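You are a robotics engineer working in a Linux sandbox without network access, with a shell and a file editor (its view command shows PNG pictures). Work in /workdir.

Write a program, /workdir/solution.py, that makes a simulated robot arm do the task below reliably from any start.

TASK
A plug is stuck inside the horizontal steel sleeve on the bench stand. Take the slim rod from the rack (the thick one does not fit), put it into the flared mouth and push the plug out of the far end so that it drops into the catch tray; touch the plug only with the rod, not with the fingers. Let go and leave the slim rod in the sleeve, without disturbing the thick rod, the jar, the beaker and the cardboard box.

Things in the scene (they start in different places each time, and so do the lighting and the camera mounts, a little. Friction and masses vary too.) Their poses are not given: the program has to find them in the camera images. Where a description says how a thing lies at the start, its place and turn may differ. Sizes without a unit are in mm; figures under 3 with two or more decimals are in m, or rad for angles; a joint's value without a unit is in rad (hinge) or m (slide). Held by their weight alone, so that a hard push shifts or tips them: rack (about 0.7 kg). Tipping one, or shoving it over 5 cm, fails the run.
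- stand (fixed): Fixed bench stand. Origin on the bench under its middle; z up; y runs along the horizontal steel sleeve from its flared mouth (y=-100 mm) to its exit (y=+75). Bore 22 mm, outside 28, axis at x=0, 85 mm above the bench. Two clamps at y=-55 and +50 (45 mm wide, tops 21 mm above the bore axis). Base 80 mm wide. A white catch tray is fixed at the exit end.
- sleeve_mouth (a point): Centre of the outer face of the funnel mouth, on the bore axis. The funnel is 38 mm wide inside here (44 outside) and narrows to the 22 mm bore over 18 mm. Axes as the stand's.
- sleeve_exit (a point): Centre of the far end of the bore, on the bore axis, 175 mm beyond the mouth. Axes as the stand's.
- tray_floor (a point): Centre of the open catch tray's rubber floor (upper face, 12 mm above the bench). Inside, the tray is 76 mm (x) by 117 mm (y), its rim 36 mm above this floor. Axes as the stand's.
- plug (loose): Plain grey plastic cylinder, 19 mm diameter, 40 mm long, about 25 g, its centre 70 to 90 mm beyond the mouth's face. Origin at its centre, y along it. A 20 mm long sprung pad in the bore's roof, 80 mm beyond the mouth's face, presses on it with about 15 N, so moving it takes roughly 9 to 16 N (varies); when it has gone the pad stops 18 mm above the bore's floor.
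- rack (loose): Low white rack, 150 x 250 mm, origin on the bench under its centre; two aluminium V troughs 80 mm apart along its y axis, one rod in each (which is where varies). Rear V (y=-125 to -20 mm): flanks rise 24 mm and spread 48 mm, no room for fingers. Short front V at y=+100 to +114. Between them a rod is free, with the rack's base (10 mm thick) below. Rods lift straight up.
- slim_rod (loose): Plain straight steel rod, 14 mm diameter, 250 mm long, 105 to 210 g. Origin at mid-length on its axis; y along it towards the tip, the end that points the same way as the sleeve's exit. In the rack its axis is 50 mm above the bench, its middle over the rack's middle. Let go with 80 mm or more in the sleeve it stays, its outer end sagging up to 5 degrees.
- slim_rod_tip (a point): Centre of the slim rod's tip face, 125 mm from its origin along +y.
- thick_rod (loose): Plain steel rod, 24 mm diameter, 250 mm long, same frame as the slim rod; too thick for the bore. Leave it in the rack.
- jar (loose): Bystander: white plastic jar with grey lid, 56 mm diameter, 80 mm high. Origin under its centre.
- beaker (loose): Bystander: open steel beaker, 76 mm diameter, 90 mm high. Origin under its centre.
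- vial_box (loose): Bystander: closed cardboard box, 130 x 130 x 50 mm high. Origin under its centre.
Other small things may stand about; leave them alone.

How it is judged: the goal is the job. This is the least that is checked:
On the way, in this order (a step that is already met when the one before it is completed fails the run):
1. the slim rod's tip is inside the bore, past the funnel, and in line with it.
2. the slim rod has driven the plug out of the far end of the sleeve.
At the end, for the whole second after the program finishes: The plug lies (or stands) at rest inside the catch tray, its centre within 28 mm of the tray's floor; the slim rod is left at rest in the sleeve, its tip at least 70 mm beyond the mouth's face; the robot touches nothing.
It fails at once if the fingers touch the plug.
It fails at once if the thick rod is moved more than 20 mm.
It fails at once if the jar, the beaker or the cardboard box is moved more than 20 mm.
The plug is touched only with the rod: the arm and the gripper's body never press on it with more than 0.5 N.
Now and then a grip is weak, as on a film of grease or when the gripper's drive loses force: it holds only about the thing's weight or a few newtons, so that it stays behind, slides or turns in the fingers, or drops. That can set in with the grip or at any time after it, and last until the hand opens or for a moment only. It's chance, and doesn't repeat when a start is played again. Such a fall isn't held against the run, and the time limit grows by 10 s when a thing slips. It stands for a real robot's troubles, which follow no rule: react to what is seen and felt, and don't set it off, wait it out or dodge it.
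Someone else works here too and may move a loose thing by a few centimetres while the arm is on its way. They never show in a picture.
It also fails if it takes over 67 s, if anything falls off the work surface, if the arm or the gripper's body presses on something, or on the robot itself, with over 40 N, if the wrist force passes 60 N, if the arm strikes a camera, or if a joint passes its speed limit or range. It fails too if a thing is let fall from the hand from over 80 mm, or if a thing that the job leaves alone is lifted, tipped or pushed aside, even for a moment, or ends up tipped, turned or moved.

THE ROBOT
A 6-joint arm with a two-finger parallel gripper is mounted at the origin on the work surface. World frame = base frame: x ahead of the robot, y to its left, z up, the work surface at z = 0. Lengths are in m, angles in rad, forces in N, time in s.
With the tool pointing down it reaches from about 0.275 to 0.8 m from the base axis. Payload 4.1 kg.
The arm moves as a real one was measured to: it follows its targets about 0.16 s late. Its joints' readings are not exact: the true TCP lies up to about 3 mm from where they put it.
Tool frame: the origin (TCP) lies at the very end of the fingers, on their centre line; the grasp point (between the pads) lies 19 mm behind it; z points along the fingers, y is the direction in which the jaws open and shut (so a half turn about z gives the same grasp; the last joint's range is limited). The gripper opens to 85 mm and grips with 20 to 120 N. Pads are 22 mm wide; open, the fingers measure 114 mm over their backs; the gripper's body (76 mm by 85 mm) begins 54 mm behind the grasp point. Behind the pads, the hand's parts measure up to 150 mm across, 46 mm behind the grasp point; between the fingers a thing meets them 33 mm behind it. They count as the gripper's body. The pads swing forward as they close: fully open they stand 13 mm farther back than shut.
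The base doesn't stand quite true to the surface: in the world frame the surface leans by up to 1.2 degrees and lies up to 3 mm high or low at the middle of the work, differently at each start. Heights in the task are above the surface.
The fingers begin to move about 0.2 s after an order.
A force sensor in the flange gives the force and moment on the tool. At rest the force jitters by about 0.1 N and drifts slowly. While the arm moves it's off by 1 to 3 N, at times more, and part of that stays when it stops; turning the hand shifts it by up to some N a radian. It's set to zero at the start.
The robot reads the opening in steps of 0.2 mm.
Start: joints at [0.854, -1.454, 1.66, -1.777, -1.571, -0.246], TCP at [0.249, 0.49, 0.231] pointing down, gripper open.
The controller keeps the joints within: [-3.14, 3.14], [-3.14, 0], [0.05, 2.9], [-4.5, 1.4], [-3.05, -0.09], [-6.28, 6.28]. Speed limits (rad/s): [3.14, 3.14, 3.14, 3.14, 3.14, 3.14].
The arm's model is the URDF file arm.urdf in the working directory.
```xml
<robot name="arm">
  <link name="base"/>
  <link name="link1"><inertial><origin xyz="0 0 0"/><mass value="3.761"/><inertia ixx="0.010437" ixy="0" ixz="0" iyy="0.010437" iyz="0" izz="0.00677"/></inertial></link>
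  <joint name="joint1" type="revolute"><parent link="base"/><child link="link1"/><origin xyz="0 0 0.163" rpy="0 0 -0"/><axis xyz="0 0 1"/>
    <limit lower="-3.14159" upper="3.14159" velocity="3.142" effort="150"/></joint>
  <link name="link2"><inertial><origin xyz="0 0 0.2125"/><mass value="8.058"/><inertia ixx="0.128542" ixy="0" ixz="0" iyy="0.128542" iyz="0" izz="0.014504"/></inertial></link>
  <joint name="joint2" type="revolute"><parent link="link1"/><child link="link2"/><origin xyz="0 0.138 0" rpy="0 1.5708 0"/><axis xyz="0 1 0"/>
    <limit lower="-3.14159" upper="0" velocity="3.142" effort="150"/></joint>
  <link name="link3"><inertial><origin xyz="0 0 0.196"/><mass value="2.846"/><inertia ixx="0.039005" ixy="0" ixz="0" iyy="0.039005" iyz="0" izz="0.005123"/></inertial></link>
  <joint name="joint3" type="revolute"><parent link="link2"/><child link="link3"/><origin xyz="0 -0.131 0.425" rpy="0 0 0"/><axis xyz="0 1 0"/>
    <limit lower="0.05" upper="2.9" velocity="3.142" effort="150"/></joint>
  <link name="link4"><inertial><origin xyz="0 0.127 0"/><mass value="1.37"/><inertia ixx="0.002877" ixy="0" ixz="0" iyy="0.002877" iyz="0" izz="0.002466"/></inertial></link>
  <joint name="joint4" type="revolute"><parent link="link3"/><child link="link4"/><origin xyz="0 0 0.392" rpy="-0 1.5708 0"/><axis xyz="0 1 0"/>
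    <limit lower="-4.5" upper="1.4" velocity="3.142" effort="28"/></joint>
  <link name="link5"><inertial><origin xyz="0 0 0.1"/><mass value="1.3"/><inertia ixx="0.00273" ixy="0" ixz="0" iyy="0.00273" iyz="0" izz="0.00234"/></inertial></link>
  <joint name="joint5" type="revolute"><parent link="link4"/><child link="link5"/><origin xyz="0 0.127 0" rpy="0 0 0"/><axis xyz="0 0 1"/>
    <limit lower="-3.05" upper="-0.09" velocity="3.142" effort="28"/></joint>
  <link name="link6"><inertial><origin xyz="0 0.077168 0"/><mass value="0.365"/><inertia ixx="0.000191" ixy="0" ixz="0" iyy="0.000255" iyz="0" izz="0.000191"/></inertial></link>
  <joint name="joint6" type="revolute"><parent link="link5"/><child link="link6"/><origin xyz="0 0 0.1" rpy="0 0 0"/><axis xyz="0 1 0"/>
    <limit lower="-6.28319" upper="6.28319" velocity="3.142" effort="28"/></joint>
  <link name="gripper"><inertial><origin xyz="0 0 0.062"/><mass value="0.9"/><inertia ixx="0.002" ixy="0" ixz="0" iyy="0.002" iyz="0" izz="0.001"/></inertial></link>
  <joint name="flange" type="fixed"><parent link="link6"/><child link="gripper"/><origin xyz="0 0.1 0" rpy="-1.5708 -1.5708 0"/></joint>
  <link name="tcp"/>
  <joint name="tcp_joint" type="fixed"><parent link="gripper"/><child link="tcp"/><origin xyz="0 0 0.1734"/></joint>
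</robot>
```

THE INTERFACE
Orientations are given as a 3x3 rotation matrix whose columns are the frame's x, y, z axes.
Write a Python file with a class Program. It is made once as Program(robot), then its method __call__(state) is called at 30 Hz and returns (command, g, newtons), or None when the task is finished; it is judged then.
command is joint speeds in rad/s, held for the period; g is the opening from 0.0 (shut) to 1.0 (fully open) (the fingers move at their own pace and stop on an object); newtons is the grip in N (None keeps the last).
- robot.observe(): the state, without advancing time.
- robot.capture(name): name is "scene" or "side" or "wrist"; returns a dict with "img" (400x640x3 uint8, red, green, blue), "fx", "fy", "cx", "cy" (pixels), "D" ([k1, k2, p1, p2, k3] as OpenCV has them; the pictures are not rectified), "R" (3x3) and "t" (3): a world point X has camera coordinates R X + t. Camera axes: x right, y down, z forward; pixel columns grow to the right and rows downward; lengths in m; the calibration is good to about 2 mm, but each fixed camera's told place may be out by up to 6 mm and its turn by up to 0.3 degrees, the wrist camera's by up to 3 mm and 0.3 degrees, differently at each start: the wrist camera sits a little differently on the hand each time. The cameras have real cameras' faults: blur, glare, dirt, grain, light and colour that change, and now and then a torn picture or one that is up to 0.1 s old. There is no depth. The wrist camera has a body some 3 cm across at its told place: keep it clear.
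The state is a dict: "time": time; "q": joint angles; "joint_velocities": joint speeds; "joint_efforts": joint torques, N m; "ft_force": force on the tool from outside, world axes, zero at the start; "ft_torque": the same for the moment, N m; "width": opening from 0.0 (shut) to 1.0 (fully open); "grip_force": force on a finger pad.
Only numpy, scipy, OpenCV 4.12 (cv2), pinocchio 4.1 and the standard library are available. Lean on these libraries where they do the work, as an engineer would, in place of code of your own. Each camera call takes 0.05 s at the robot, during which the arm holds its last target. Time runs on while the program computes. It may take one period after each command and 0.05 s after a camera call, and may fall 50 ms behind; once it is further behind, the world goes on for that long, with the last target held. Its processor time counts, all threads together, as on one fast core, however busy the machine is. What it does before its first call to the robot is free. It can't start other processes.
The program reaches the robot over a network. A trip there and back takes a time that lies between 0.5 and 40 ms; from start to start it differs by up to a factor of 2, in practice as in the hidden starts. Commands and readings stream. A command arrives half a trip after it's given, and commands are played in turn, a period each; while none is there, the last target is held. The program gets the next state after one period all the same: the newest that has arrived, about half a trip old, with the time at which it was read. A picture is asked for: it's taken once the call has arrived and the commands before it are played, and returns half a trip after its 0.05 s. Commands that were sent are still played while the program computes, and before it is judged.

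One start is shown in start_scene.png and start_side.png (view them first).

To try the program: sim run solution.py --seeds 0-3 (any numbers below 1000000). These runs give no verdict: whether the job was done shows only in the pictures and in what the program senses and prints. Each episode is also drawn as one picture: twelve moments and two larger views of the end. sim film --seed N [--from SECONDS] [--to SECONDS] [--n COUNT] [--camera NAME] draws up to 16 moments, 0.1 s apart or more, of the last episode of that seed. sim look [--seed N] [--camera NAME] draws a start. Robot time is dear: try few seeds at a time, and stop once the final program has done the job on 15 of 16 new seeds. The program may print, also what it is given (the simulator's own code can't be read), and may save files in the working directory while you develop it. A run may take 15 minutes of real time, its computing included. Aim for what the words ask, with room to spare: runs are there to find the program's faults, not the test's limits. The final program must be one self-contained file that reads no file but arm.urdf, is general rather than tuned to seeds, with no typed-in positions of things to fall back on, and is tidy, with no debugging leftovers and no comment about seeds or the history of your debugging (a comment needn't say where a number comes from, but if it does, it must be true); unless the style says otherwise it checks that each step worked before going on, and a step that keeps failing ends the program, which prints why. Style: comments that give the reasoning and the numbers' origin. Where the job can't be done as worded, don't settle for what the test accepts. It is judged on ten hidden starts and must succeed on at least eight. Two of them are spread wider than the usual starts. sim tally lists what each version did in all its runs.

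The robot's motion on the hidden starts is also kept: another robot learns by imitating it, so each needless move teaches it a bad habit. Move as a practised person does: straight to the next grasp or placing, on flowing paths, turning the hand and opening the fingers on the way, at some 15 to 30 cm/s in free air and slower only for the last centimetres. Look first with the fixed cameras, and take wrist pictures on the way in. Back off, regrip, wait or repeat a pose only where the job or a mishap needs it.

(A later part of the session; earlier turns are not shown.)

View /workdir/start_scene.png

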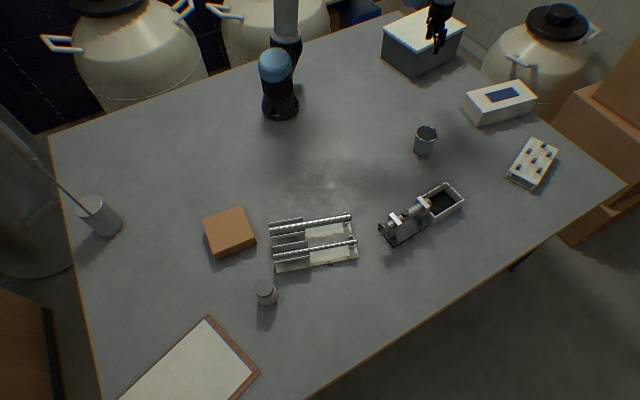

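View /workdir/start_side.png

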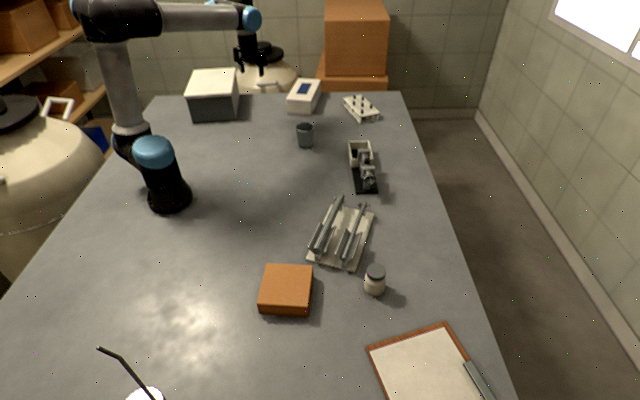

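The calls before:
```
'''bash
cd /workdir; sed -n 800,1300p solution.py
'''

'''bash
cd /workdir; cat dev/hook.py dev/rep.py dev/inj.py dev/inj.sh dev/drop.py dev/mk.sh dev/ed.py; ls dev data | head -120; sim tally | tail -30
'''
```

```text
    def __call__(self, state):
        self.state, self.time = state, state["time"]
        self.hand = self.arm.hand(state["q"])
        self.width = state["width"] * JAW_SPAN
        # In motion the force is noisy by a few N and wants smoothing; the moment is far cleaner.
        self.force = self.force + .35 * (state["ft_force"] - self.force)
        self.moment = self.moment + .7 * (state["ft_torque"] - self.moment)
        try:
            next(self.script)
        except StopIteration:
            return None
        except Failed as reason:
            print(f"Stopped at {self.time:.1f} s: {reason}.")
            return None
        return self.arm.command(), self.opening / JAW_SPAN, GRIP

    def job(self):
        self.survey()
        for attempt in range(TRIES + 1):
            try:
                if attempt:
                    yield from self.recover()
                else:
                    yield from self.fly_in()
                if self.depth() < EXIT + 3 * MM:
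                    yield from self.pick()
                    if not self.in_sleeve():
                        yield from self.carry()
                    yield from self.push()
                    yield from self.leave()
                print(f"Done at {self.time:.1f} s: the rod's tip is past the sleeve's exit.")
                return
            except Mishap as mishap:
                print(f"At {self.time:.1f} s: {mishap}.")
                self.arm.halt(self.hand)
        yield from self.let_go()
        raise Failed(f"still not done after {TRIES} recoveries")

    # ---- where things are

    def rod_pose(self):
        return self.world.pose("rack") @ self.rod if self.held is None else self.hand @ self.held

    def set_rod(self, pose):
        self.held, self.rod = None, inv(self.world.pose("rack")) @ pose

    def seat(self):
        """The rod's place in its trough, in the rack's frame."""
        return frame(self.side * TROUGH_X, 0, ROD_Z)

    def on_stand(self, rod, y=ROD_HALF):
        """A point of the rod (by default its tip) in the stand's frame."""
        return apply(inv(self.world.pose("stand")) @ rod, y * EY)

    def in_sleeve(self):
        x, y, z = self.on_stand(self.rod_pose())
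        return y > MOUTH_Y and np.hypot(x, z - BORE_Z) < 19 * MM

    def depth(self):
        return self.on_stand(self.rod_pose())[1] - MOUTH_Y if self.in_sleeve() else 0.

    def in_line(self, depth, pitch=0., x=0., z=AIM_Z):
        """The rod's pose with its tip at a depth in (or, if negative, before) the sleeve."""
        tip = frame(*(self.give + (x, MOUTH_Y + depth, z)), pitch=pitch)
        return self.world.pose("stand") @ tip @ frame(y=-ROD_HALF)

    def sagging(self, depth):
        """The pose of a rod let go in the sleeve. Unless its middle is past the throat it tips
        about the throat, until it meets the roof or the pad (18 mm above the floor)."""
        play, run = 2 * (BORE_R - ROD_R), max(depth - THROAT, 25 * MM)
        slope = play / run
        if depth > PAD_END - 20 * MM:
            slope = min(slope, (18 * MM - 2 * ROD_R) / min(run, PAD_END - THROAT))
        if depth > THROAT + ROD_HALF + 3 * MM:
            slope = 0.
        return self.in_line(depth, np.arctan(slope), z=BORE_Z - play / 2 + slope * run)

    def holding(self, rod):
        """The hand's pose that puts the held rod at a pose."""
        return rod @ inv(self.held)

    def raised(self, T, by):
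        return frame(*(by * self.world.pose("bench")[:3, 2])) @ T

    def height(self, T):
        return (inv(self.world.pose("bench")) @ T)[2, 3]

    def room(self, hands, opening):
        points = np.vstack([apply(hand, hand_points(opening)) for hand in hands])
        return Ground(self.world, self.side).clearance(points).min()

    # ---- looking

    def shoot(self, name):
        shot = Shot(name, self.robot.capture(name))
        self.shot_time = self.time
        if name == "wrist":
            if self.mount is None:
                self.mount = inv(self.hand) @ shot.pose
            twist = self.arm.jacobian(self.state["q"], pin.WORLD) @ self.state["joint_velocities"]
            shot.ride_on_hand(self.mount, twist, self.width)
        return shot

    def shoot_in_passing(self):
        """A picture holds the commands up for 0.05 s. Running half of that ahead just before it
        and half just after keeps the arm itself from faltering."""
        self.arm.ahead += .027
        yield
        self.arm.ahead += .027
        return self.shoot("wrist")

    def adopt(self, shot, name, shape):
        """Take a picture's fit into the estimate if half of the edges agree with it."""
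        fit = self.world.fit if name == "pads" else self.world.track
        world, good, seen = fit(shot, name, shape)
        if good >= max(12, seen / 2):
            self.world = world
            return True
        return False

    def survey(self):
        """Before moving: the wrist camera's place on the hand from the pads' outline (3 mm of
        error there would use up the bore's play), and the stand and rack from the fixed cameras."""
        self.arm.start(self.state["q"])
        if not any(self.adopt(self.shoot("wrist"), "pads", pads_shape()) for _ in range(3)):
            print("The pads don't show clearly; relying on the wrist camera's told place.")
        for _ in range(3):
            shots = [self.shoot("scene"), self.shoot("side")]
            if self.locate(shots, "stand") and self.locate(shots, "rack"):
                self.rod = self.seat()
                return
        raise Failed("the fixed cameras don't show the stand and the rack")

    def locate(self, shots, name):
        """Search the bench within the arm's reach, coarsely and then finely. True finds score 0.25
        and more. The slim rod's side is only a guess from this far."""
        shapes = [self.stand_shape] if name == "stand" else list(self.rack_shapes.values())
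        (_, pose), = self.world.sweep(shots, shapes[:1], (0, 0), (.27, .4),
                                      np.arange(-50, 51, 5) * DEG, 6 * MM)
        found = self.world.sweep(shots, shapes, pose[:2], (12 * MM, 12 * MM),
                                 pose[3] + np.arange(-4, 5) * DEG, 2 * MM)
        best = np.argmax([score for score, _ in found])
        self.world.place(name, "bench", found[best][1], [5, 5, 0], [1.5, 0, 0])
        if name == "rack" and not self.side_votes:
            self.side = list(self.rack_shapes)[best]
            self.side_votes = .5 * self.side
        for shot in shots:
            self.adopt(shot, name, shapes[best])
        self.world = self.world.loosened(name, 3, .7)        # glare biases such distant edges
        return found[best][0] > .18

    def in_view(self, name, shape):
        """How many of a shape's pieces the wrist camera has ahead of the fingers just now."""
        x, y, z = apply(inv(self.hand @ self.mount) @ self.world.pose(name), shape.rows[:, :3]).T
        return np.sum((abs(x) < .8 * z) & (y > -.53 * z) & (y < .2 * z))

    def look_at_rack(self, shot):
        """Weigh "the rack is where it was" against "it has been moved". Yields between the
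        fits to keep the pace."""
        shape = self.rack_shapes[self.side]
        world, good, seen = self.world.track(shot, "rack", shape)
        yield
        (_, pose), = self.world.sweep([shot], [shape], world.local("rack")[:2], (.06, .06),
                                      world.local("rack")[3] + np.arange(-8, 9) * 2.5 * DEG, 2.5 * MM)
        change = abs(pose - world.local("rack"))
        if change[:2].max() > 5 * MM or change[3] > 3 * DEG:
            yield
            moved = copy.deepcopy(self.world)
            moved.place("rack", "bench", pose, [3, 3, 0], [1.5, 0, 0])
            moved = moved.fit(shot, "rack", shape)
            # Half of the pieces can agree by chance, so only the excess over that counts.
            if moved[1] - moved[2] / 2 > max(good - seen / 2, 0) + 3:
                world, good, seen = moved
        self.rack_seen = good >= max(20, seen / 2)
        if self.rack_seen:
            self.world = world
            if self.seated:
                yield
                self.look_at_rods(RodView(shot, world))

    def look_at_rods(self, view):
        """Vote on which rod is the slim one (a clear picture is worth about 10), and see whether
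        it has been slid along its trough."""
        rack = self.world.pose("rack")
        self.side_votes += view.slim_side(rack)
        if self.side_votes * self.side < 0:
            self.side = -self.side
            self.rod = self.seat()
        here, _ = seek_rod([view], rack @ self.rod, [1, 6, 0, 0, 0], effort=2)
        there, rod = seek_rod([view], rack @ self.seat(), [1, 60, 0, 0, 0], effort=5)
        if there > here + 2:
            self.rod = self.seat() @ frame(y=(inv(rack) @ rod)[1, 3])

    def watch_bench(self):
        """Wrist pictures on the way to the rack. They are spaced out, and taken only when there
        is something to see."""
        while True:
            yield
            if self.time - self.shot_time > .42:
                stand = self.in_view("stand", self.stand_shape) > 55
                rack = self.in_view("rack", self.rack_shapes[self.side]) > 45
                if stand or rack:
                    shot = yield from self.shoot_in_passing()
                    if stand:
                        self.adopt(shot, "stand", self.stand_shape)
                    if rack:
                        yield from self.look_at_rack(shot)

    def watch_loose_rod(self):
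        """On the way to a rod that isn't in its trough: it may still be rolling."""
        while True:
            yield
            if self.time - self.shot_time > .42:
                shot = yield from self.shoot_in_passing()
                views, rod = [RodView(shot, self.world)], self.rod_pose()
                yield
                here, _ = seek_rod(views, rod, [2, 0, 0, 1, 0], effort=3)
                there, seen = seek_rod(views, rod, [20, 0, 0, 4, 0], effort=8)
                if there > here + 1.5:
                    self.set_rod(seen)

    def watch_carry(self):
        """While carrying: has the rod turned between the pads? Only its apparent width tells, so
        this catches 12 degrees and more; less is left to the funnel and the force checks. If the
        way leads along the sleeve, this is also the closest look at it."""
        doubts = 0
        while True:
            yield
            stand = self.in_view("stand", self.stand_shape) > 30
            if self.time - self.shot_time < (.1 if doubts else .35 if stand else .6):
                continue
            shot = yield from self.shoot_in_passing()
            views, rod = [RodView(shot, self.world)], shot.hand @ self.held
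            if stand:
                shot.blank(-9, 9, -45, 130, 0, 25)
                self.adopt(shot, "stand", self.stand_shape)
            yield
            near, _ = seek_rod(views, rod, [.6, 0, 5, 0, 6], effort=3)
            far, _ = seek_rod(views, rod, [.6, 0, 10, 0, 45], effort=6)
            doubts = doubts + 1 if far > near + 1.2 else 0
            if doubts == 2:
                raise Mishap("the rod has turned in the fingers")

    def rod_views(self):
        """Wrist and fixed pictures with the arm at rest. The stand, well known by now, takes the
        error out of the fixed cameras' told poses."""
        shots = [self.shoot(name) for name in ("wrist", "scene", "side")]
        views = [RodView(shots[0], self.world)]
        for shot in shots[1:]:
            world, good, seen = self.world.fit(shot, "stand", self.stand_shape)
            views.append(RodView(shot, world if good > seen / 2 else self.world))
        return shots, views

    def seek_in_sleeve(self, views, least, most):
        """The best fit among rods let go between two depths. A sagging rod also slews, as the
        pad's flat face turns it aside, and may come to rest on the rack before it wedges."""
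        def seek(rod, reach, effort):
            throat = ROD_HALF + THROAT - (self.on_stand(rod)[1] - MOUTH_Y)
            return seek_rod(views, rod, reach, throat, effort)

        fits = [seek(self.sagging(depth), [3, 12, 0, 5, 1.5 if depth > PAD_END else 6], 8)
                for depth in np.arange(least + 10 * MM, most + 5 * MM, 20 * MM)]
        return seek(best_of(fits)[1], [1, 6, 1, 1, 1], 12)

    def seek_fallen(self, views):
        """The best fit in the trough, with the tip in the funnel, or wherever a stripe shows. Fits
        in the trough and flat on the bench have less freedom to match by chance, so get a bonus."""
        bench, judges = self.world.pose("bench"), views + [Ground(self.world, self.side)]
        x, y, _, yaw, _, _ = vector(inv(bench) @ self.hand)
        exact = [seek_rod(judges, self.world.pose("rack") @ self.seat(), [.7, 80, 0, .2, 0], effort=10)]
        free = [seek_rod(judges, self.in_line(15 * MM, 10 * DEG), [6, 25, 6, 12, 9], ROD_HALF, 30)]
        for ends in views[0].sightings(bench @ frame(x, y, 35 * MM, yaw), 7):
            flat, slanting = raise_sighting(judges, ends, bench)
            exact.append(seek_rod(judges, flat, [7, 40, 0, 2, 0], effort=12))
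            free.append(seek_rod(judges, slanting, [7, 40, 5, 2, 2.5], effort=12))
        score, rod = best_of(exact)
        return best_of([(1.15 * score + 1, rod), seek_rod(judges, best_of(free)[1], [3, 15, 4, 1, 2])])

    def find_rod(self, was_in):
        """Look down from above the rod's last place, where it was so deep in the sleeve. Says
        whether it was found; if not, leaves the fixed cameras' guess as the next place to look."""
        shots, views = self.rod_views()
        if self.in_view("rack", self.rack_shapes[self.side]) > 45:
            yield from self.look_at_rack(shots[0])
        score = 0.
        if was_in > WEDGED:              # slipping in the fingers can only leave it less deep
            score, rod = self.seek_in_sleeve(views, WEDGED - 5 * MM, was_in + 5 * MM)
        if score < 3:
            score, rod = self.seek_fallen(views)
        found = score >= 3 and rod_score(views[:1], rod) > .5
        if not found:
            lying = Shape()
            lying.cylinder(0, -120, 120, ROD_R / MM, ROD_R / MM)
            (_, pose), = self.world.sweep(shots[1:], [lying], (0, 0), (.3, .45),
                                          vector(self.hand)[3] + np.arange(-88, 90, 2) * DEG, 3 * MM)
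            rod = self.world.pose("bench") @ matrix(pose) @ frame(z=ROD_R)
        self.set_rod(rod)
        self.seated = norm((inv(self.seat()) @ self.rod)[[0, 2], 3]) < 2 * MM
        return found

    # ---- feeling

    def feel_bump(self, limit=12):
        """Motion alone shifts the force by up to 5 N."""
        start = self.force
        while norm(self.force - start) < limit:
            yield
        raise Mishap("bumped into something")

    def feel_snag(self):
        """On lifting. The pads press the rod down as they close, so only a pull counts."""
        while self.force[2] > self.unloaded[0][2] - 10:
            yield
        raise Mishap("the rod is caught on something")

    def feel_rod(self):
        """The jaws read 12 mm on the rod, and go on to 0 when it is gone."""
        while self.width > 8 * MM:
            yield
        raise Mishap("the rod has slipped out of the fingers")

    def feel_bore(self):
        """Yield sideways to the bore's wall, stop on a jam, and feel for the plug's release: it
        drags with 6 N or more until its rear face leaves the pad, and then not at all. If that
        isn't felt at the right depth, the rod has slid in the fingers."""
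        R = self.world.pose("stand")[:3, :3]
        dragged_at = 0.
        while True:
            depth, force = self.depth(), R.T @ (self.force - self.unloaded[0])
            moment = R.T @ (self.moment - self.unloaded[1]) / (WRIST_LEVER - self.held[2, 3])
            drag, side = -moment[0], np.array([-moment[1], 0, force[2]])
            if drag > (20 if depth > WEDGED - 5 * MM else 7) or norm(side) > 18:
                raise Jammed("the rod jams")
            if drag > 4:
                dragged_at = depth
            if not self.plug_free and depth > PAD_END + 13 * MM:
                if abs(dragged_at - PAD_END) > 7 * MM or drag > 3:
                    raise Mishap("the plug didn't come free: the rod slides in the fingers")
                self.plug_free = True
            # The held rod's tip gives by about 1 mm per N, so 1.2 mm/s per N settles in a second,
            # well behind the arm's 0.2 s of lag. The dead band covers the sensor's noise.
            excess = side - np.clip(side, [-1, 0, -3], [1, 0, 3])
            shift = np.clip(1.2 * MM * excess * DT, -8 * MM - self.give, 8 * MM - self.give)
            self.give = self.give + shift
            self.arm.nudge(R @ shift)
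            yield

    # ---- moving

    def go(self, goal, speed, *checks):
        """Lead to a goal. The arm is still 0.35 s short of it on return, so that the next leg
        follows on without a stop."""
        there = False
        while not there:
            there = self.arm.lead(goal(), speed)
            for check in checks:
                next(check)
            yield

    def arrive(self, goal, within, *checks):
        deadline = self.time + 1.2
        while distance(self.hand, goal()) > within and self.time < deadline:
            yield from self.go(goal, SLOW, *checks)

    def wait(self, seconds):
        end = self.time + seconds
        while self.time < end:
            yield

    def let_go(self, opening=OPEN):
        """The fingers start 0.2 s after the order and the arm takes longer than that to get going,
        so the next move can be ordered soon after."""
        if self.held is not None:
            self.set_rod(self.sagging(self.depth()) if self.depth() > WEDGED else self.rod_pose())
        self.opening = opening
        yield from self.wait(.15)

    def grip(self, goal):
        self.unloaded = self.force, self.moment
        self.opening = 0.
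        deadline = self.time + .9
        while self.time < deadline and (self.state["grip_force"] < GRIP / 2 or self.width > 16 * MM):
            yield from self.go(goal, SLOW)
        if not 8 * MM < self.width < 16 * MM:
            raise Mishap(f"the fingers closed to {self.width / MM:.0f} mm, not on the slim rod")
        # The pads centre the rod and square it to the jaws; its roll means nothing.
        self.held = matrix(vector(inv(self.hand) @ self.rod_pose()) * [0, 1, 1, 0, 1, 0])

    # ---- the steps

    def choose_grip(self):
        """The hand's pose in the rod's frame, and the opening to come in with: the first in order
        of preference that leaves the hand room, both here and on its way to the mouth.

        The bite is how far the fingertips reach past the rod's axis. Deep is secure, but the rack
        may stand before the mouth with the thick rod's top only 14 mm below the rod's path."""
        rod, depth = self.rod_pose(), self.depth()
        if depth > WEDGED:               # far enough back to finish, else as far as there is room
            wanted = ROD_HALF - GOAL - KEEP_OFF
            places = np.arange(wanted, max(ROD_HALF - depth - KEEP_OFF - 25 * MM, wanted + MM), 6 * MM)
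        else:                            # the balance point, where the rod's weight can't turn it
            places = np.array([-2, -14, 10, -30, -50, -70]) * MM
        rolls = np.array([0] if depth > WEDGED else [0, -10, 10, -20, 20]) * DEG
        options = []
        bites = np.array([15, 12, 9.5, 7.5, 5.5]) * MM
        for y, roll, opening, bite in itertools.product(places, rolls, (OPEN, NARROW), bites):
            grip = frame(y=y, roll=roll) @ frame(z=-bite)
            stroke = np.linspace(max(depth, WEDGED / 2), ROD_HALF - y - KEEP_OFF, 9)
            hands = [rod @ grip] + [self.in_line(d) @ frame(0, y, -bite) for d in stroke]
            spare = self.room(hands[:1], opening), self.room(hands[1:], 14 * MM)
            radius = norm(hands[0][:2, 3])
            margin = min(*spare, REACH[1] - radius, radius - REACH[0])
            margin -= 3 * MM if bite > 6 * MM else 1.2 * MM
            if margin > 0:
                return grip, opening
            options.append((margin, grip, opening))
        margin, grip, opening = best_of(options)
        if margin < -4 * MM:
            raise Failed("the rod lies where the fingers can't get at it")
        return grip, opening

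    def fly_in(self):
        """One sweep to above the rod, bent to pass within 11 cm of the sleeve: with the rod in hand
        the wrist camera can't see as far as the tip, so the stand is measured now."""
        watch = self.watch_bench()
        stand = self.world.pose("stand")
        start, end = vector(inv(stand) @ self.hand), vector(inv(stand) @ self.rod_pose())
        y = max(60 * MM, end[1] + 100 * MM)
        x = np.clip(np.interp(y, [end[1], start[1]], [end[0], start[0]]), -.11, .11)
        over = stand @ frame(x, y, .2, yaw=.6 * end[3])
        self.opening = OPEN
        yield from self.go(lambda: over, FAST, watch)
        yield from self.go(lambda: self.raised(self.rod_pose(), .105), .22, watch)
        self.watch = watch

    def pick(self):
        """Straight down onto the rod, watching for it to be moved."""
        watch = self.watch if self.seated else self.watch_loose_rod()
        for _ in range(4):
            if self.seated:
                yield from self.confirm_rack(watch)
            grip, self.opening = self.choose_grip()
            goal = lambda: self.rod_pose() @ grip
            try:
                yield from self.go(lambda: self.raised(goal(), 45 * MM), BRISK, watch)
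                checks = watch, self.feel_bump(), self.expect_still()
                if self.seated:
                    yield from self.go(goal, .11, *checks)
                else:                    # fingertips hit hard, and this height is less sure
                    yield from self.go(lambda: self.raised(goal(), 12 * MM), SLOW, *checks)
                    yield from self.go(goal, .025, *checks)
                yield from self.arrive(goal, 7 * MM if self.seated else 3 * MM, *checks)
                break
            except Moved as change:
                print(f"At {self.time:.1f} s: {change}.")
                self.arm.halt(self.hand)
                clear = self.raised(self.hand, max(0, self.height(goal()) + .05 - self.height(self.hand)))
                yield from self.go(lambda: clear, BRISK)
        else:
            raise Mishap("the rod won't keep still")
        yield from self.grip(goal)

    def expect_still(self):
        start = self.rod_pose()
        while distance(self.rod_pose(), start) < 6 * MM:
            yield
        raise Moved("the rod has been moved")

    def confirm_rack(self, watch):
        """Stay above the rack until the wrist camera has seen it; normally it has on the way."""
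        deadline = self.time + 2.5
        while not self.rack_seen or abs(self.side_votes) < 2:
            yield from self.go(lambda: self.raised(self.rod_pose(), .105), BRISK, watch)
            if self.time > deadline:
                self.locate([self.shoot("scene"), self.shoot("side")], "rack")
                raise Mishap("the wrist camera doesn't show the rack")

    def carry(self):
        """Straight up out of the V, then round the funnel (or over the stand, if the rod lay across
        it) and into line before the mouth."""
        rod, bench = self.rod_pose(), self.world.pose("bench")
        tip, tail = self.on_stand(rod), self.on_stand(rod, -ROD_HALF)
        behind = max(tip[1], tail[1]) < MOUTH_Y - 30 * MM
        beside = min(abs(tip[0]), abs(tail[0])) > 50 * MM and tip[0] * tail[0] > 0
        height = CARRY_Z if beside or max(tip[1], tail[1]) < MOUTH_Y - 10 * MM else 135 * MM
        self.shot_time, held, watch = self.time, self.feel_rod(), self.watch_carry()
        checks = held, watch, self.feel_snag()
        if not self.seated:
            # A fallen rod may be caught under something, and is lifted clear before it is levelled.
            loose = self.raised(self.hand, 15 * MM)
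            clear = self.raised(self.hand, max(80 * MM - min(tip[2], tail[2]), 20 * MM))
            yield from self.go(lambda: loose, PUSH, *checks)
            yield from self.go(lambda: clear, SLOW, *checks)
        x, y, _, yaw, _, _ = vector(inv(bench) @ rod)
        yield from self.go(lambda: self.holding(bench @ frame(x, y, height, yaw)), BRISK, *checks)
        checks = held, watch, self.feel_bump()
        if beside and tip[1] > 50 * MM:
            along = self.in_line(ROD_HALF + 20 * MM, 0, np.clip(tip[0], -70 * MM, 70 * MM), height)
            yield from self.go(lambda: self.holding(along), .22, *checks)
        if not behind:
            aside = np.clip(tip[0], -50 * MM, 50 * MM)
```

```text

import pickle, time as _t
_Base = Program
_fit = World.fit
LOG = dict(t=0, n=0)
def emit(k, v): pickle.dump((k, v), LOG['f']); LOG['f'].flush()
def _logfit(self, shot, name, shape):
    w, g, n = _fit(self, shot, name, shape)
    emit('notes', (shot.idx, LOG['t'], name, g, n, w.x.copy(), None))
    return w, g, n
World.fit = _logfit
_seek = seek_rod
def seek_rod(views, rod, reach, *a, **k):
    s, r = _seek(views, rod, reach, *a, **k)
    emit('extra', (LOG['t'], len(views), tuple(reach), s, rod_score(views, rod), vector(inv(rod) @ r), r))
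    return s, r
def _snap(s): return {k: copy.deepcopy(getattr(s, k)) for k in 'side rod held give plug_free mount side_votes rack_seen seated hand time'.split()} | dict(x=s.world.x.copy(), P=s.world.P.copy(), parent=dict(s.world.parent), n=LOG['n'])
class _Rob:
    def __init__(s, r, p): s.r, s.p = r, p
    def capture(s, n):
        c = s.r.capture(n); emit('caps', (n, c, s.p.state)); emit('snaps', _snap(s.p)); LOG['n'] += 1; return c
def _marked(name):
    def f(s, *a, **k):
        s.marks.append('%s@%.1f' % (name, s.time)); emit('marks', (name, _snap(s)))
        out = yield from getattr(_Base, name)(s, *a, **k)
        if name == 'find_rod': emit('marks', ('found', _snap(s))); s.marks.append('[%s seated=%s depth=%.0f %s]' % (out, s.seated, s.depth() * 1e3, np.round(vector(s.rod_pose()) * [1e3, 1e3, 1e3, 57.3, 57.3, 0])[:5]))
        return out
    return f
class Logged(_Base):
    def __init__(s, robot):
        LOG.update(n=0, f=open('/workdir/data/r_%d.pkl' % _t.time_ns(), 'wb')); s.marks = [LOG['f'].name[-10:-4]]
        super().__init__(_Rob(robot, s))
    for _n in 'pick carry stroke leave recover put_back find_rod'.split(): locals()[_n] = _marked(_n)
    def shoot(s, n):
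        sh = super().shoot(n); sh.idx = LOG['n'] - 1; return sh
    def job(s):
        yield from super().job()
        st = s.world.pose('stand'); g = st @ frame(0, .075, .18); s.opening = JAW_SPAN
        yield from s.go(lambda: g, .3); yield from s.arrive(lambda: g, .001); s.shoot('wrist')
    def __call__(s, st):
        LOG['t'] = st['time']
        out = super().__call__(st)
        emit('ticks', (st, s.hand, s.give.copy(), s.world.pose('stand'), s.rod_pose() if s.rod is not None else None, s.opening))
        if out is None: print(' '.join(s.marks))
        return out
Program = Logged
import sys,time,collections
from common import *
sys.path.insert(0,'/workdir');import os;os.chdir('/workdir')
from solution import *
import solution
np.set_printoptions(precision=1,suppress=True,linewidth=180)
U=np.array([1e3]*3+[1/DEG]*3)
def files(): return sorted(glob.glob('/workdir/data/r_*.pkl'))
def run(i):
    n=files()[i] if isinstance(i,int) else [f for f in files() if f.endswith(i+'.pkl')][0]
    L=collections.defaultdict(list);f=open(n,'rb');L['name']=n[-10:-4]
    while True:
        try:k,v=pickle.load(f)
        except Exception: return L
        L[k].append(v)
class Rob:
    def __init__(s,L,k): s.L,s.k=L,k
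    def capture(s,n):
        while s.L['caps'][s.k][0]!=n: s.k+=1
        s.k+=1;return s.L['caps'][s.k-1][1]
def at(L,k,p=None):
    "a Program as it was when picture k was taken (or p, moved on to that moment)"
    sn=L['snaps'][k]
    if p is None:
        p=Program(None)
        for a,v in sn.items():
            if a in('x','P','parent'): setattr(p.world,a,copy.deepcopy(v))
            else: setattr(p,a,copy.deepcopy(v))
    p.robot=Rob(L,k);p.state=L['caps'][k][2];p.hand=sn['hand'];p.time=sn['time'];p.width=p.state['width']*.085
    return p
def notes(L):
    for k,t,name,g,n,x,dbg in L['notes']:
        X=x.reshape(-1,6)*U
        print(k,'%.2f'%t,name,g,n,'bench',X[0,[2,4,5]],'stand',X[1,:4],'rack',X[2,:4],'cam',X[6,:3])
def ticks(L,t0=0,t1=99,step=2):
    for st,H,C,S,R,o in L['ticks'][::step]:
        if t0<=st['time']<=t1:
            tip=apply(inv(S)@R,ROD_HALF*EY)*1e3+[0,100,0] if R is not None else 0
            print('%.2f'%st['time'],C[[0,2]]*1e3,apply(inv(S),H[:3,3])*1e3,tip,'F',S[:3,:3].T@st['ft_force'],'M',(S[:3,:3].T@st['ft_torque']*100).astype(int),'w %.1f g %.0f'%(st['width']*85,st['grip_force']))
def seeks(L):
    for t,n,reach,s,s0,d,r in L['extra']: print('%.2f'%t,n,reach,'%.1f (%.1f)'%(s,s0),(d*U)[:5],(vector(r)*U)[:5])
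def overlay(im,p,sh,rod=None,col=(255,0,255)):
    w=copy.deepcopy(p.world);w.place('shot',sh.name,np.zeros(6),[0]*3,[0]*3)
    f=lambda q:tuple((q*16).astype(int).tolist())
    if rod is None:
      for nm,S in(('stand',p.stand_shape),('rack',p.rack_shapes[p.side])):
        if nm in w.parent:
            uv,al,*_=w._edges(sh,nm,S,w.x)
            for a,b in zip(uv,al): cv2.line(im,f(a-b*.5),f(a+b*.5),(0,255,0),1,cv2.LINE_AA,4)
    else:
        uv=sh.project(w.camera(sh),apply(rod,np.outer(np.linspace(-1,1,11),ROD_HALF*EY)))[0].clip(-2000,2000)
        for a in uv: cv2.circle(im,f(a),20,col,-1,cv2.LINE_AA,4)
    return im
def grid(ims,name,cols=4,k=.75):
    while len(ims)%cols: ims.append(ims[0]*0)
    save(name,cv2.resize(np.vstack([np.hstack(ims[i:i+cols]) for i in range(0,len(ims),cols)]),None,fx=k,fy=k,interpolation=cv2.INTER_AREA))
def sheet(L,name='o',ks=None,mask=False):
    ims=[]
    for i,(n,c,st) in enumerate(L['caps']):
        if (ks is None and (n!='wrist' or i==0)) or (ks is not None and i not in ks): continue
        p=at(L,i);sh=p.shoot(n);q=at(L,min(i+1,len(L['caps'])-1));im=overlay(c['img'].copy(),q,sh)
        if mask: im[sh.free==0,2]=120
        cv2.putText(im,'%d %.2f'%(i,st['time']),(5,20),0,.6,(255,255,0),2);ims.append(im)
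    grid(ims,name)
def trays(ids,name='o2'):
    ims=[]
    for i in ids:
        L=run(i);im=L['caps'][-1][1]['img'][10:250,250:430];im=(255*(im/255.)**.7).astype('uint8');cv2.putText(im,L['name'],(2,12),0,.45,(255,255,0),1);ims.append(im)
    grid(ims,name,min(8,len(ims)),1.2)
def aim(L):
    "error of the stand's estimate on entering, against the close-ups at rest"
    m=[s for n,s in L['marks'] if n=='stroke']
    if not m: return
    p=at(L,m[0]['n']);S=p.world.pose('stand');w=p.world.loosened('stand',5,2);sup=[]
    ks=[k for k in range(m[0]['n'],len(L['caps'])) if L['caps'][k][0]=='wrist' and abs(L['caps'][k][2]['joint_velocities']).max()<.06][::-1]
    for k in ks:
        w,g,n=w.track(at(L,k).shoot('wrist'),'stand',p.stand_shape);sup.append((g,n))
    T=inv(S)@w.pose('stand')
    print(L['name'],'true mouth',(apply(T,np.array([0,-.1,.085]))-[0,-.1,.085])*1e3,'pad',(apply(T,np.array([0,-.02,.085]))-[0,-.02,.085])*1e3,'yaw %.1f'%(vector(T)[3]/DEG),'max give',abs(np.array([t[2] for t in L['ticks']])).max(0)*1e3,sup)
def drain(g):
    try:
        while True: next(g)
    except StopIteration as e: return e.value
def finds(ids,name='o',redo=False,first=9):
    ims=[]
    for i in ids:
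        L=run(i);M=L['marks']
        for j in [j for j,(n,s) in enumerate(M) if n=='find_rod'][:first]:
            k=M[j][1]['n'];p=at(L,k)
            if redo:
                t=time.process_time();ok=drain(p.find_rod(p.depth()));rod=p.rod_pose();print(L['name'],k,ok,p.seated,'depth %.0f'%(p.depth()*1e3),(vector(rod)*U)[:5],'%.1fs'%(time.process_time()-t))
            else:
                if j+1>=len(M): continue
                rod=p.world.pose('rack')@M[j+1][1]['rod']
            p=at(L,k);sh=p.shoot('wrist');a=overlay(L['caps'][k][1]['img'].copy(),p,sh,rod)[:,120:520]
            sh=p.shoot('scene');b=L['caps'][k+1][1]['img'];c=sh.project(p.world.camera(sh),rod[None,:3,3])[0][0]
            b=cv2.resize(cv2.getRectSubPix(b,(134,134),tuple(c)),(400,400),interpolation=cv2.INTER_CUBIC)
            for e in (sh.project(p.world.camera(sh),apply(rod,np.outer([-1,1],ROD_HALF*EY)))[0]-c)*400/134+199.5: cv2.circle(b,tuple(e.astype(int).tolist()),3,(255,0,255),-1)
            im=(255*(np.hstack([a,b])/255.)**.8).astype('uint8');cv2.putText(im,L['name']+' %d'%k,(5,20),0,.6,(255,255,0),2);ims.append(im)
    grid(ims,name,2 if len(ims)<7 else 3,1 if len(ims)<7 else .8)
def motion(ids,name='o'):
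    rows=[]
    for i in ids:
        L=run(i);T=np.array([t[0]['time'] for t in L['ticks']]);S=L['ticks'][-1][3];P=np.array([apply(inv(S),t[1][:3,3]) for t in L['ticks']])
        v=norm(np.diff(P,axis=0),axis=1)/np.maximum(np.diff(T),1e-3);im=np.full((300,1700,3),255,'uint8');pl=lambda a,c:cv2.polylines(im,[np.int32(a)],False,c,1,cv2.LINE_AA)
        for y in(0,.1,.2,.3):pl([[0,290-y*900],[1050,290-y*900]],(200,200,200))
        for s in range(17):pl([[s*65,285],[s*65,295]],(0,0,0))
        pl(np.c_[T[1:]*65,290-v*900],(0,0,200));pl(np.c_[T*65,290-np.array([t[0]['width'] for t in L['ticks']])*85*3],(0,150,0))
        for n,c,st in L['caps']:pl([[st['time']*65,0],[st['time']*65,10]],(255,0,0))
        pl(np.c_[1330+P[:,1]*550,220+P[:,0]*450],(0,0,200));pl([[1275,220],[1440,220]],(255,0,0));pl(np.c_[1330+P[:,1]*550,130-P[:,2]*550],(200,100,0))
        rows.append(im)
    save(name,np.vstack(rows))
class Program(Logged):
    """Fault injection, chosen by MODE."""
    used = False; until = 0; t0 = None
    def shift(s, name, d):
        k = s.world.slot[name]; s.world.x[k] += np.array(d)
    def stroke(s):
        if not s.used:
            s.used = True
            if MODE == 'weak': s.t0 = s.time + np.random.default_rng().uniform(.8, 1.8)
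        yield from super().stroke()
    def carry(s):
        if not s.used:
            if MODE == 'rim': s.used = True; s.held = frame(pitch=8.5 * DEG) @ s.held
            if MODE == 'pad': s.used = True; s.held = frame(z=-.005) @ frame(pitch=-.5 * DEG) @ s.held
            if MODE == 'behind': s.used = True; s.t0 = s.time - .1
        yield from super().carry()
    def __call__(s, st):
        if MODE == 'move' and not s.used and s.rod is not None and s.rack_seen and s.hand[2, 3] < np.random.default_rng().uniform(.11, .17):
            s.used = True; a = np.random.default_rng().uniform(0, 6.3); s.shift('rack', [.035 * np.cos(a), .035 * np.sin(a), 0, .1, 0, 0]); print('moved at %.1f dir %.0f z %.3f' % (s.time, a / DEG, s.hand[2, 3]))
        out = super().__call__(st)
        if out and s.t0 and s.time > s.t0:
            if out[1] > 0: s.t0 = None
            elif MODE == 'weak': out = (out[0], 13.75 / 85, out[2])
            elif s.time < s.t0 + .8: out = (out[0], 15 / 85, out[2])
        return out
cd /workdir; echo "MODE='$1'" > dev/mode.py; sh dev/mk.sh dev/inj.py dev/mode.py; echo "== $1"; sim run dev/trial.py --seeds $2 | grep -v -e drawn -e printed -e ' run$'
class Program(Logged):
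    """Fault injection: the jaws spring open for a moment at a random time of the carry or the entry."""
    t0 = None
    def carry(s):
        if s.t0 is None:
            r = np.random.default_rng(); s.t0 = s.time + r.uniform(*WHEN); print('drop at +%.2f' % (s.t0 - s.time))
        yield from super().carry()
    def __call__(s, st):
        out = super().__call__(st)
        if out and s.t0 and s.t0 < s.time < s.t0 + .25: out = (out[0], 19 / 85, out[2])
        return out
WHEN = (0.3, 2.0)
cd /workdir; cat solution.py dev/hook.py "$@" > dev/trial.py
class Ed:
    def __init__(s,p='/workdir/solution.py'): s.p=p; s.s=open(p).read()
    def rep(s,a,b):
        assert s.s.count(a)==1,(s.s.count(a),a)
        s.s=s.s.replace(a,b)
    def span(s,a,b,new):
        i=s.s.index(a);j=s.s.index(b,i+1); s.s=s.s[:i]+new+s.s[j:]
    def save(s): open(s.p,'w').write(s.s)
data:
fly.pkl
g_1799216808580456577.pkl
g_1799216808904984648.pkl
g_1799216834715449980.pkl
g_1799216836803814895.pkl
g_1799216836920040728.pkl
g_1799216837206792881.pkl
g_1799216849180411177.pkl
g_1799216852801298751.pkl
g_1799216853107328273.pkl
g_1799216853622607302.pkl
g_1799216865934317159.pkl
g_1799216869689793885.pkl
g_1799216870071465822.pkl
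g_1799216870465661309.pkl
g_1799216879979356842.pkl
g_1799216883865465290.pkl
g_1799216884945518566.pkl
g_1799216885034170350.pkl
g_1799216895449691880.pkl
g_1799216896175192876.pkl
r_1799219406770782423.pkl
r_1799219406775474853.pkl
r_1799219406776312733.pkl
r_1799219406989856160.pkl
r_1799219527159153557.pkl
r_1799219527302098629.pkl
r_1799219527385237144.pkl
r_1799219527405876393.pkl
r_1799220217138305052.pkl
r_1799220217391635686.pkl
r_1799220217570983776.pkl
r_1799220217594644844.pkl
r_1799220273011161391.pkl
r_1799220279450916557.pkl
r_1799220280694506873.pkl
r_1799220287668737417.pkl
r_1799220479237981419.pkl
r_1799220479622949686.pkl
r_1799220479982645565.pkl
r_1799220480087670739.pkl
r_1799220578470279274.pkl
r_1799220579134622805.pkl
r_1799220580366184391.pkl
r_1799220585001603865.pkl
r_1799220887224286651.pkl
r_1799221002040656608.pkl
r_1799221086352673952.pkl
r_1799221086478978805.pkl
r_1799221182062984398.pkl
r_1799221397473770368.pkl
r_1799221397620726359.pkl
r_1799221398046752594.pkl

dev:
a1.py
a2.py
collect.py
common.py
ctl.py
drop.py
ed.py
fly.py
grab.py
hook.py
inj.py
inj.sh
mk.sh
mode.py
probe.py
rep.py
rodv.py
t.txt
t1.py
t10.py
t11.py
t12.py
t2.py
t3.py
t4.py
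t5.py
t6.py
t7.py
t8.py
t9.py
trial.py
vis.py
versions 1-1: 20 runs
version 2, dev/fly.py: 1 runs, on seeds 1; peak wrist force 2 N, highest fall 0 mm, largest shift of a thing to be left alone 0 mm
version 3, dev/trial.py: 1 runs, on seeds 1; peak wrist force 7 N, highest fall 30 mm, largest shift of a thing to be left alone 0 mm
version 4, dev/trial.py: 3 runs, on seeds 0,9,19; peak wrist force 61 N, highest fall 35 mm, largest shift of a thing to be left alone 0 mm
version 5, dev/trial.py: 4 runs, on seeds 0,2-3,19; peak wrist force 7 N, highest fall 34 mm, largest shift of a thing to be left alone 0 mm
version 6, dev/trial.py: 4 runs, on seeds 4-7; peak wrist force 39 N, highest fall 63 mm, largest shift of a thing to be left alone 2 mm
version 7, dev/trial.py: 8 runs, on seeds 8-15; peak wrist force 4 N, highest fall 556 mm, largest shift of a thing to be left alone 1 mm
version 8, dev/trial.py: 8 runs, on seeds 20-27; peak wrist force 9 N, highest fall 30 mm, largest shift of a thing to be left alone 0 mm
version 9, dev/trial.py: 1 runs, on seeds 28; peak wrist force 26 N, highest fall 27 mm, largest shift of a thing to be left alone 0 mm
version 10, dev/trial.py: 1 runs, on seeds 29; peak wrist force 9 N, highest fall 25 mm, largest shift of a thing to be left alone 0 mm
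version 11, dev/trial.py: 2 runs, on seeds 19,30; peak wrist force 7 N, highest fall 30 mm, largest shift of a thing to be left alone 0 mm
version 12, dev/trial.py: 1 runs, on seeds 31; peak wrist force 22 N, highest fall 23 mm, largest shift of a thing to be left alone 12 mm
version 13, dev/trial.py: 3 runs, on seeds 32-34; peak wrist force 7 N, highest fall 31 mm, largest shift of a thing to be left alone 0 mm
The program as it stands hasn't run.
```

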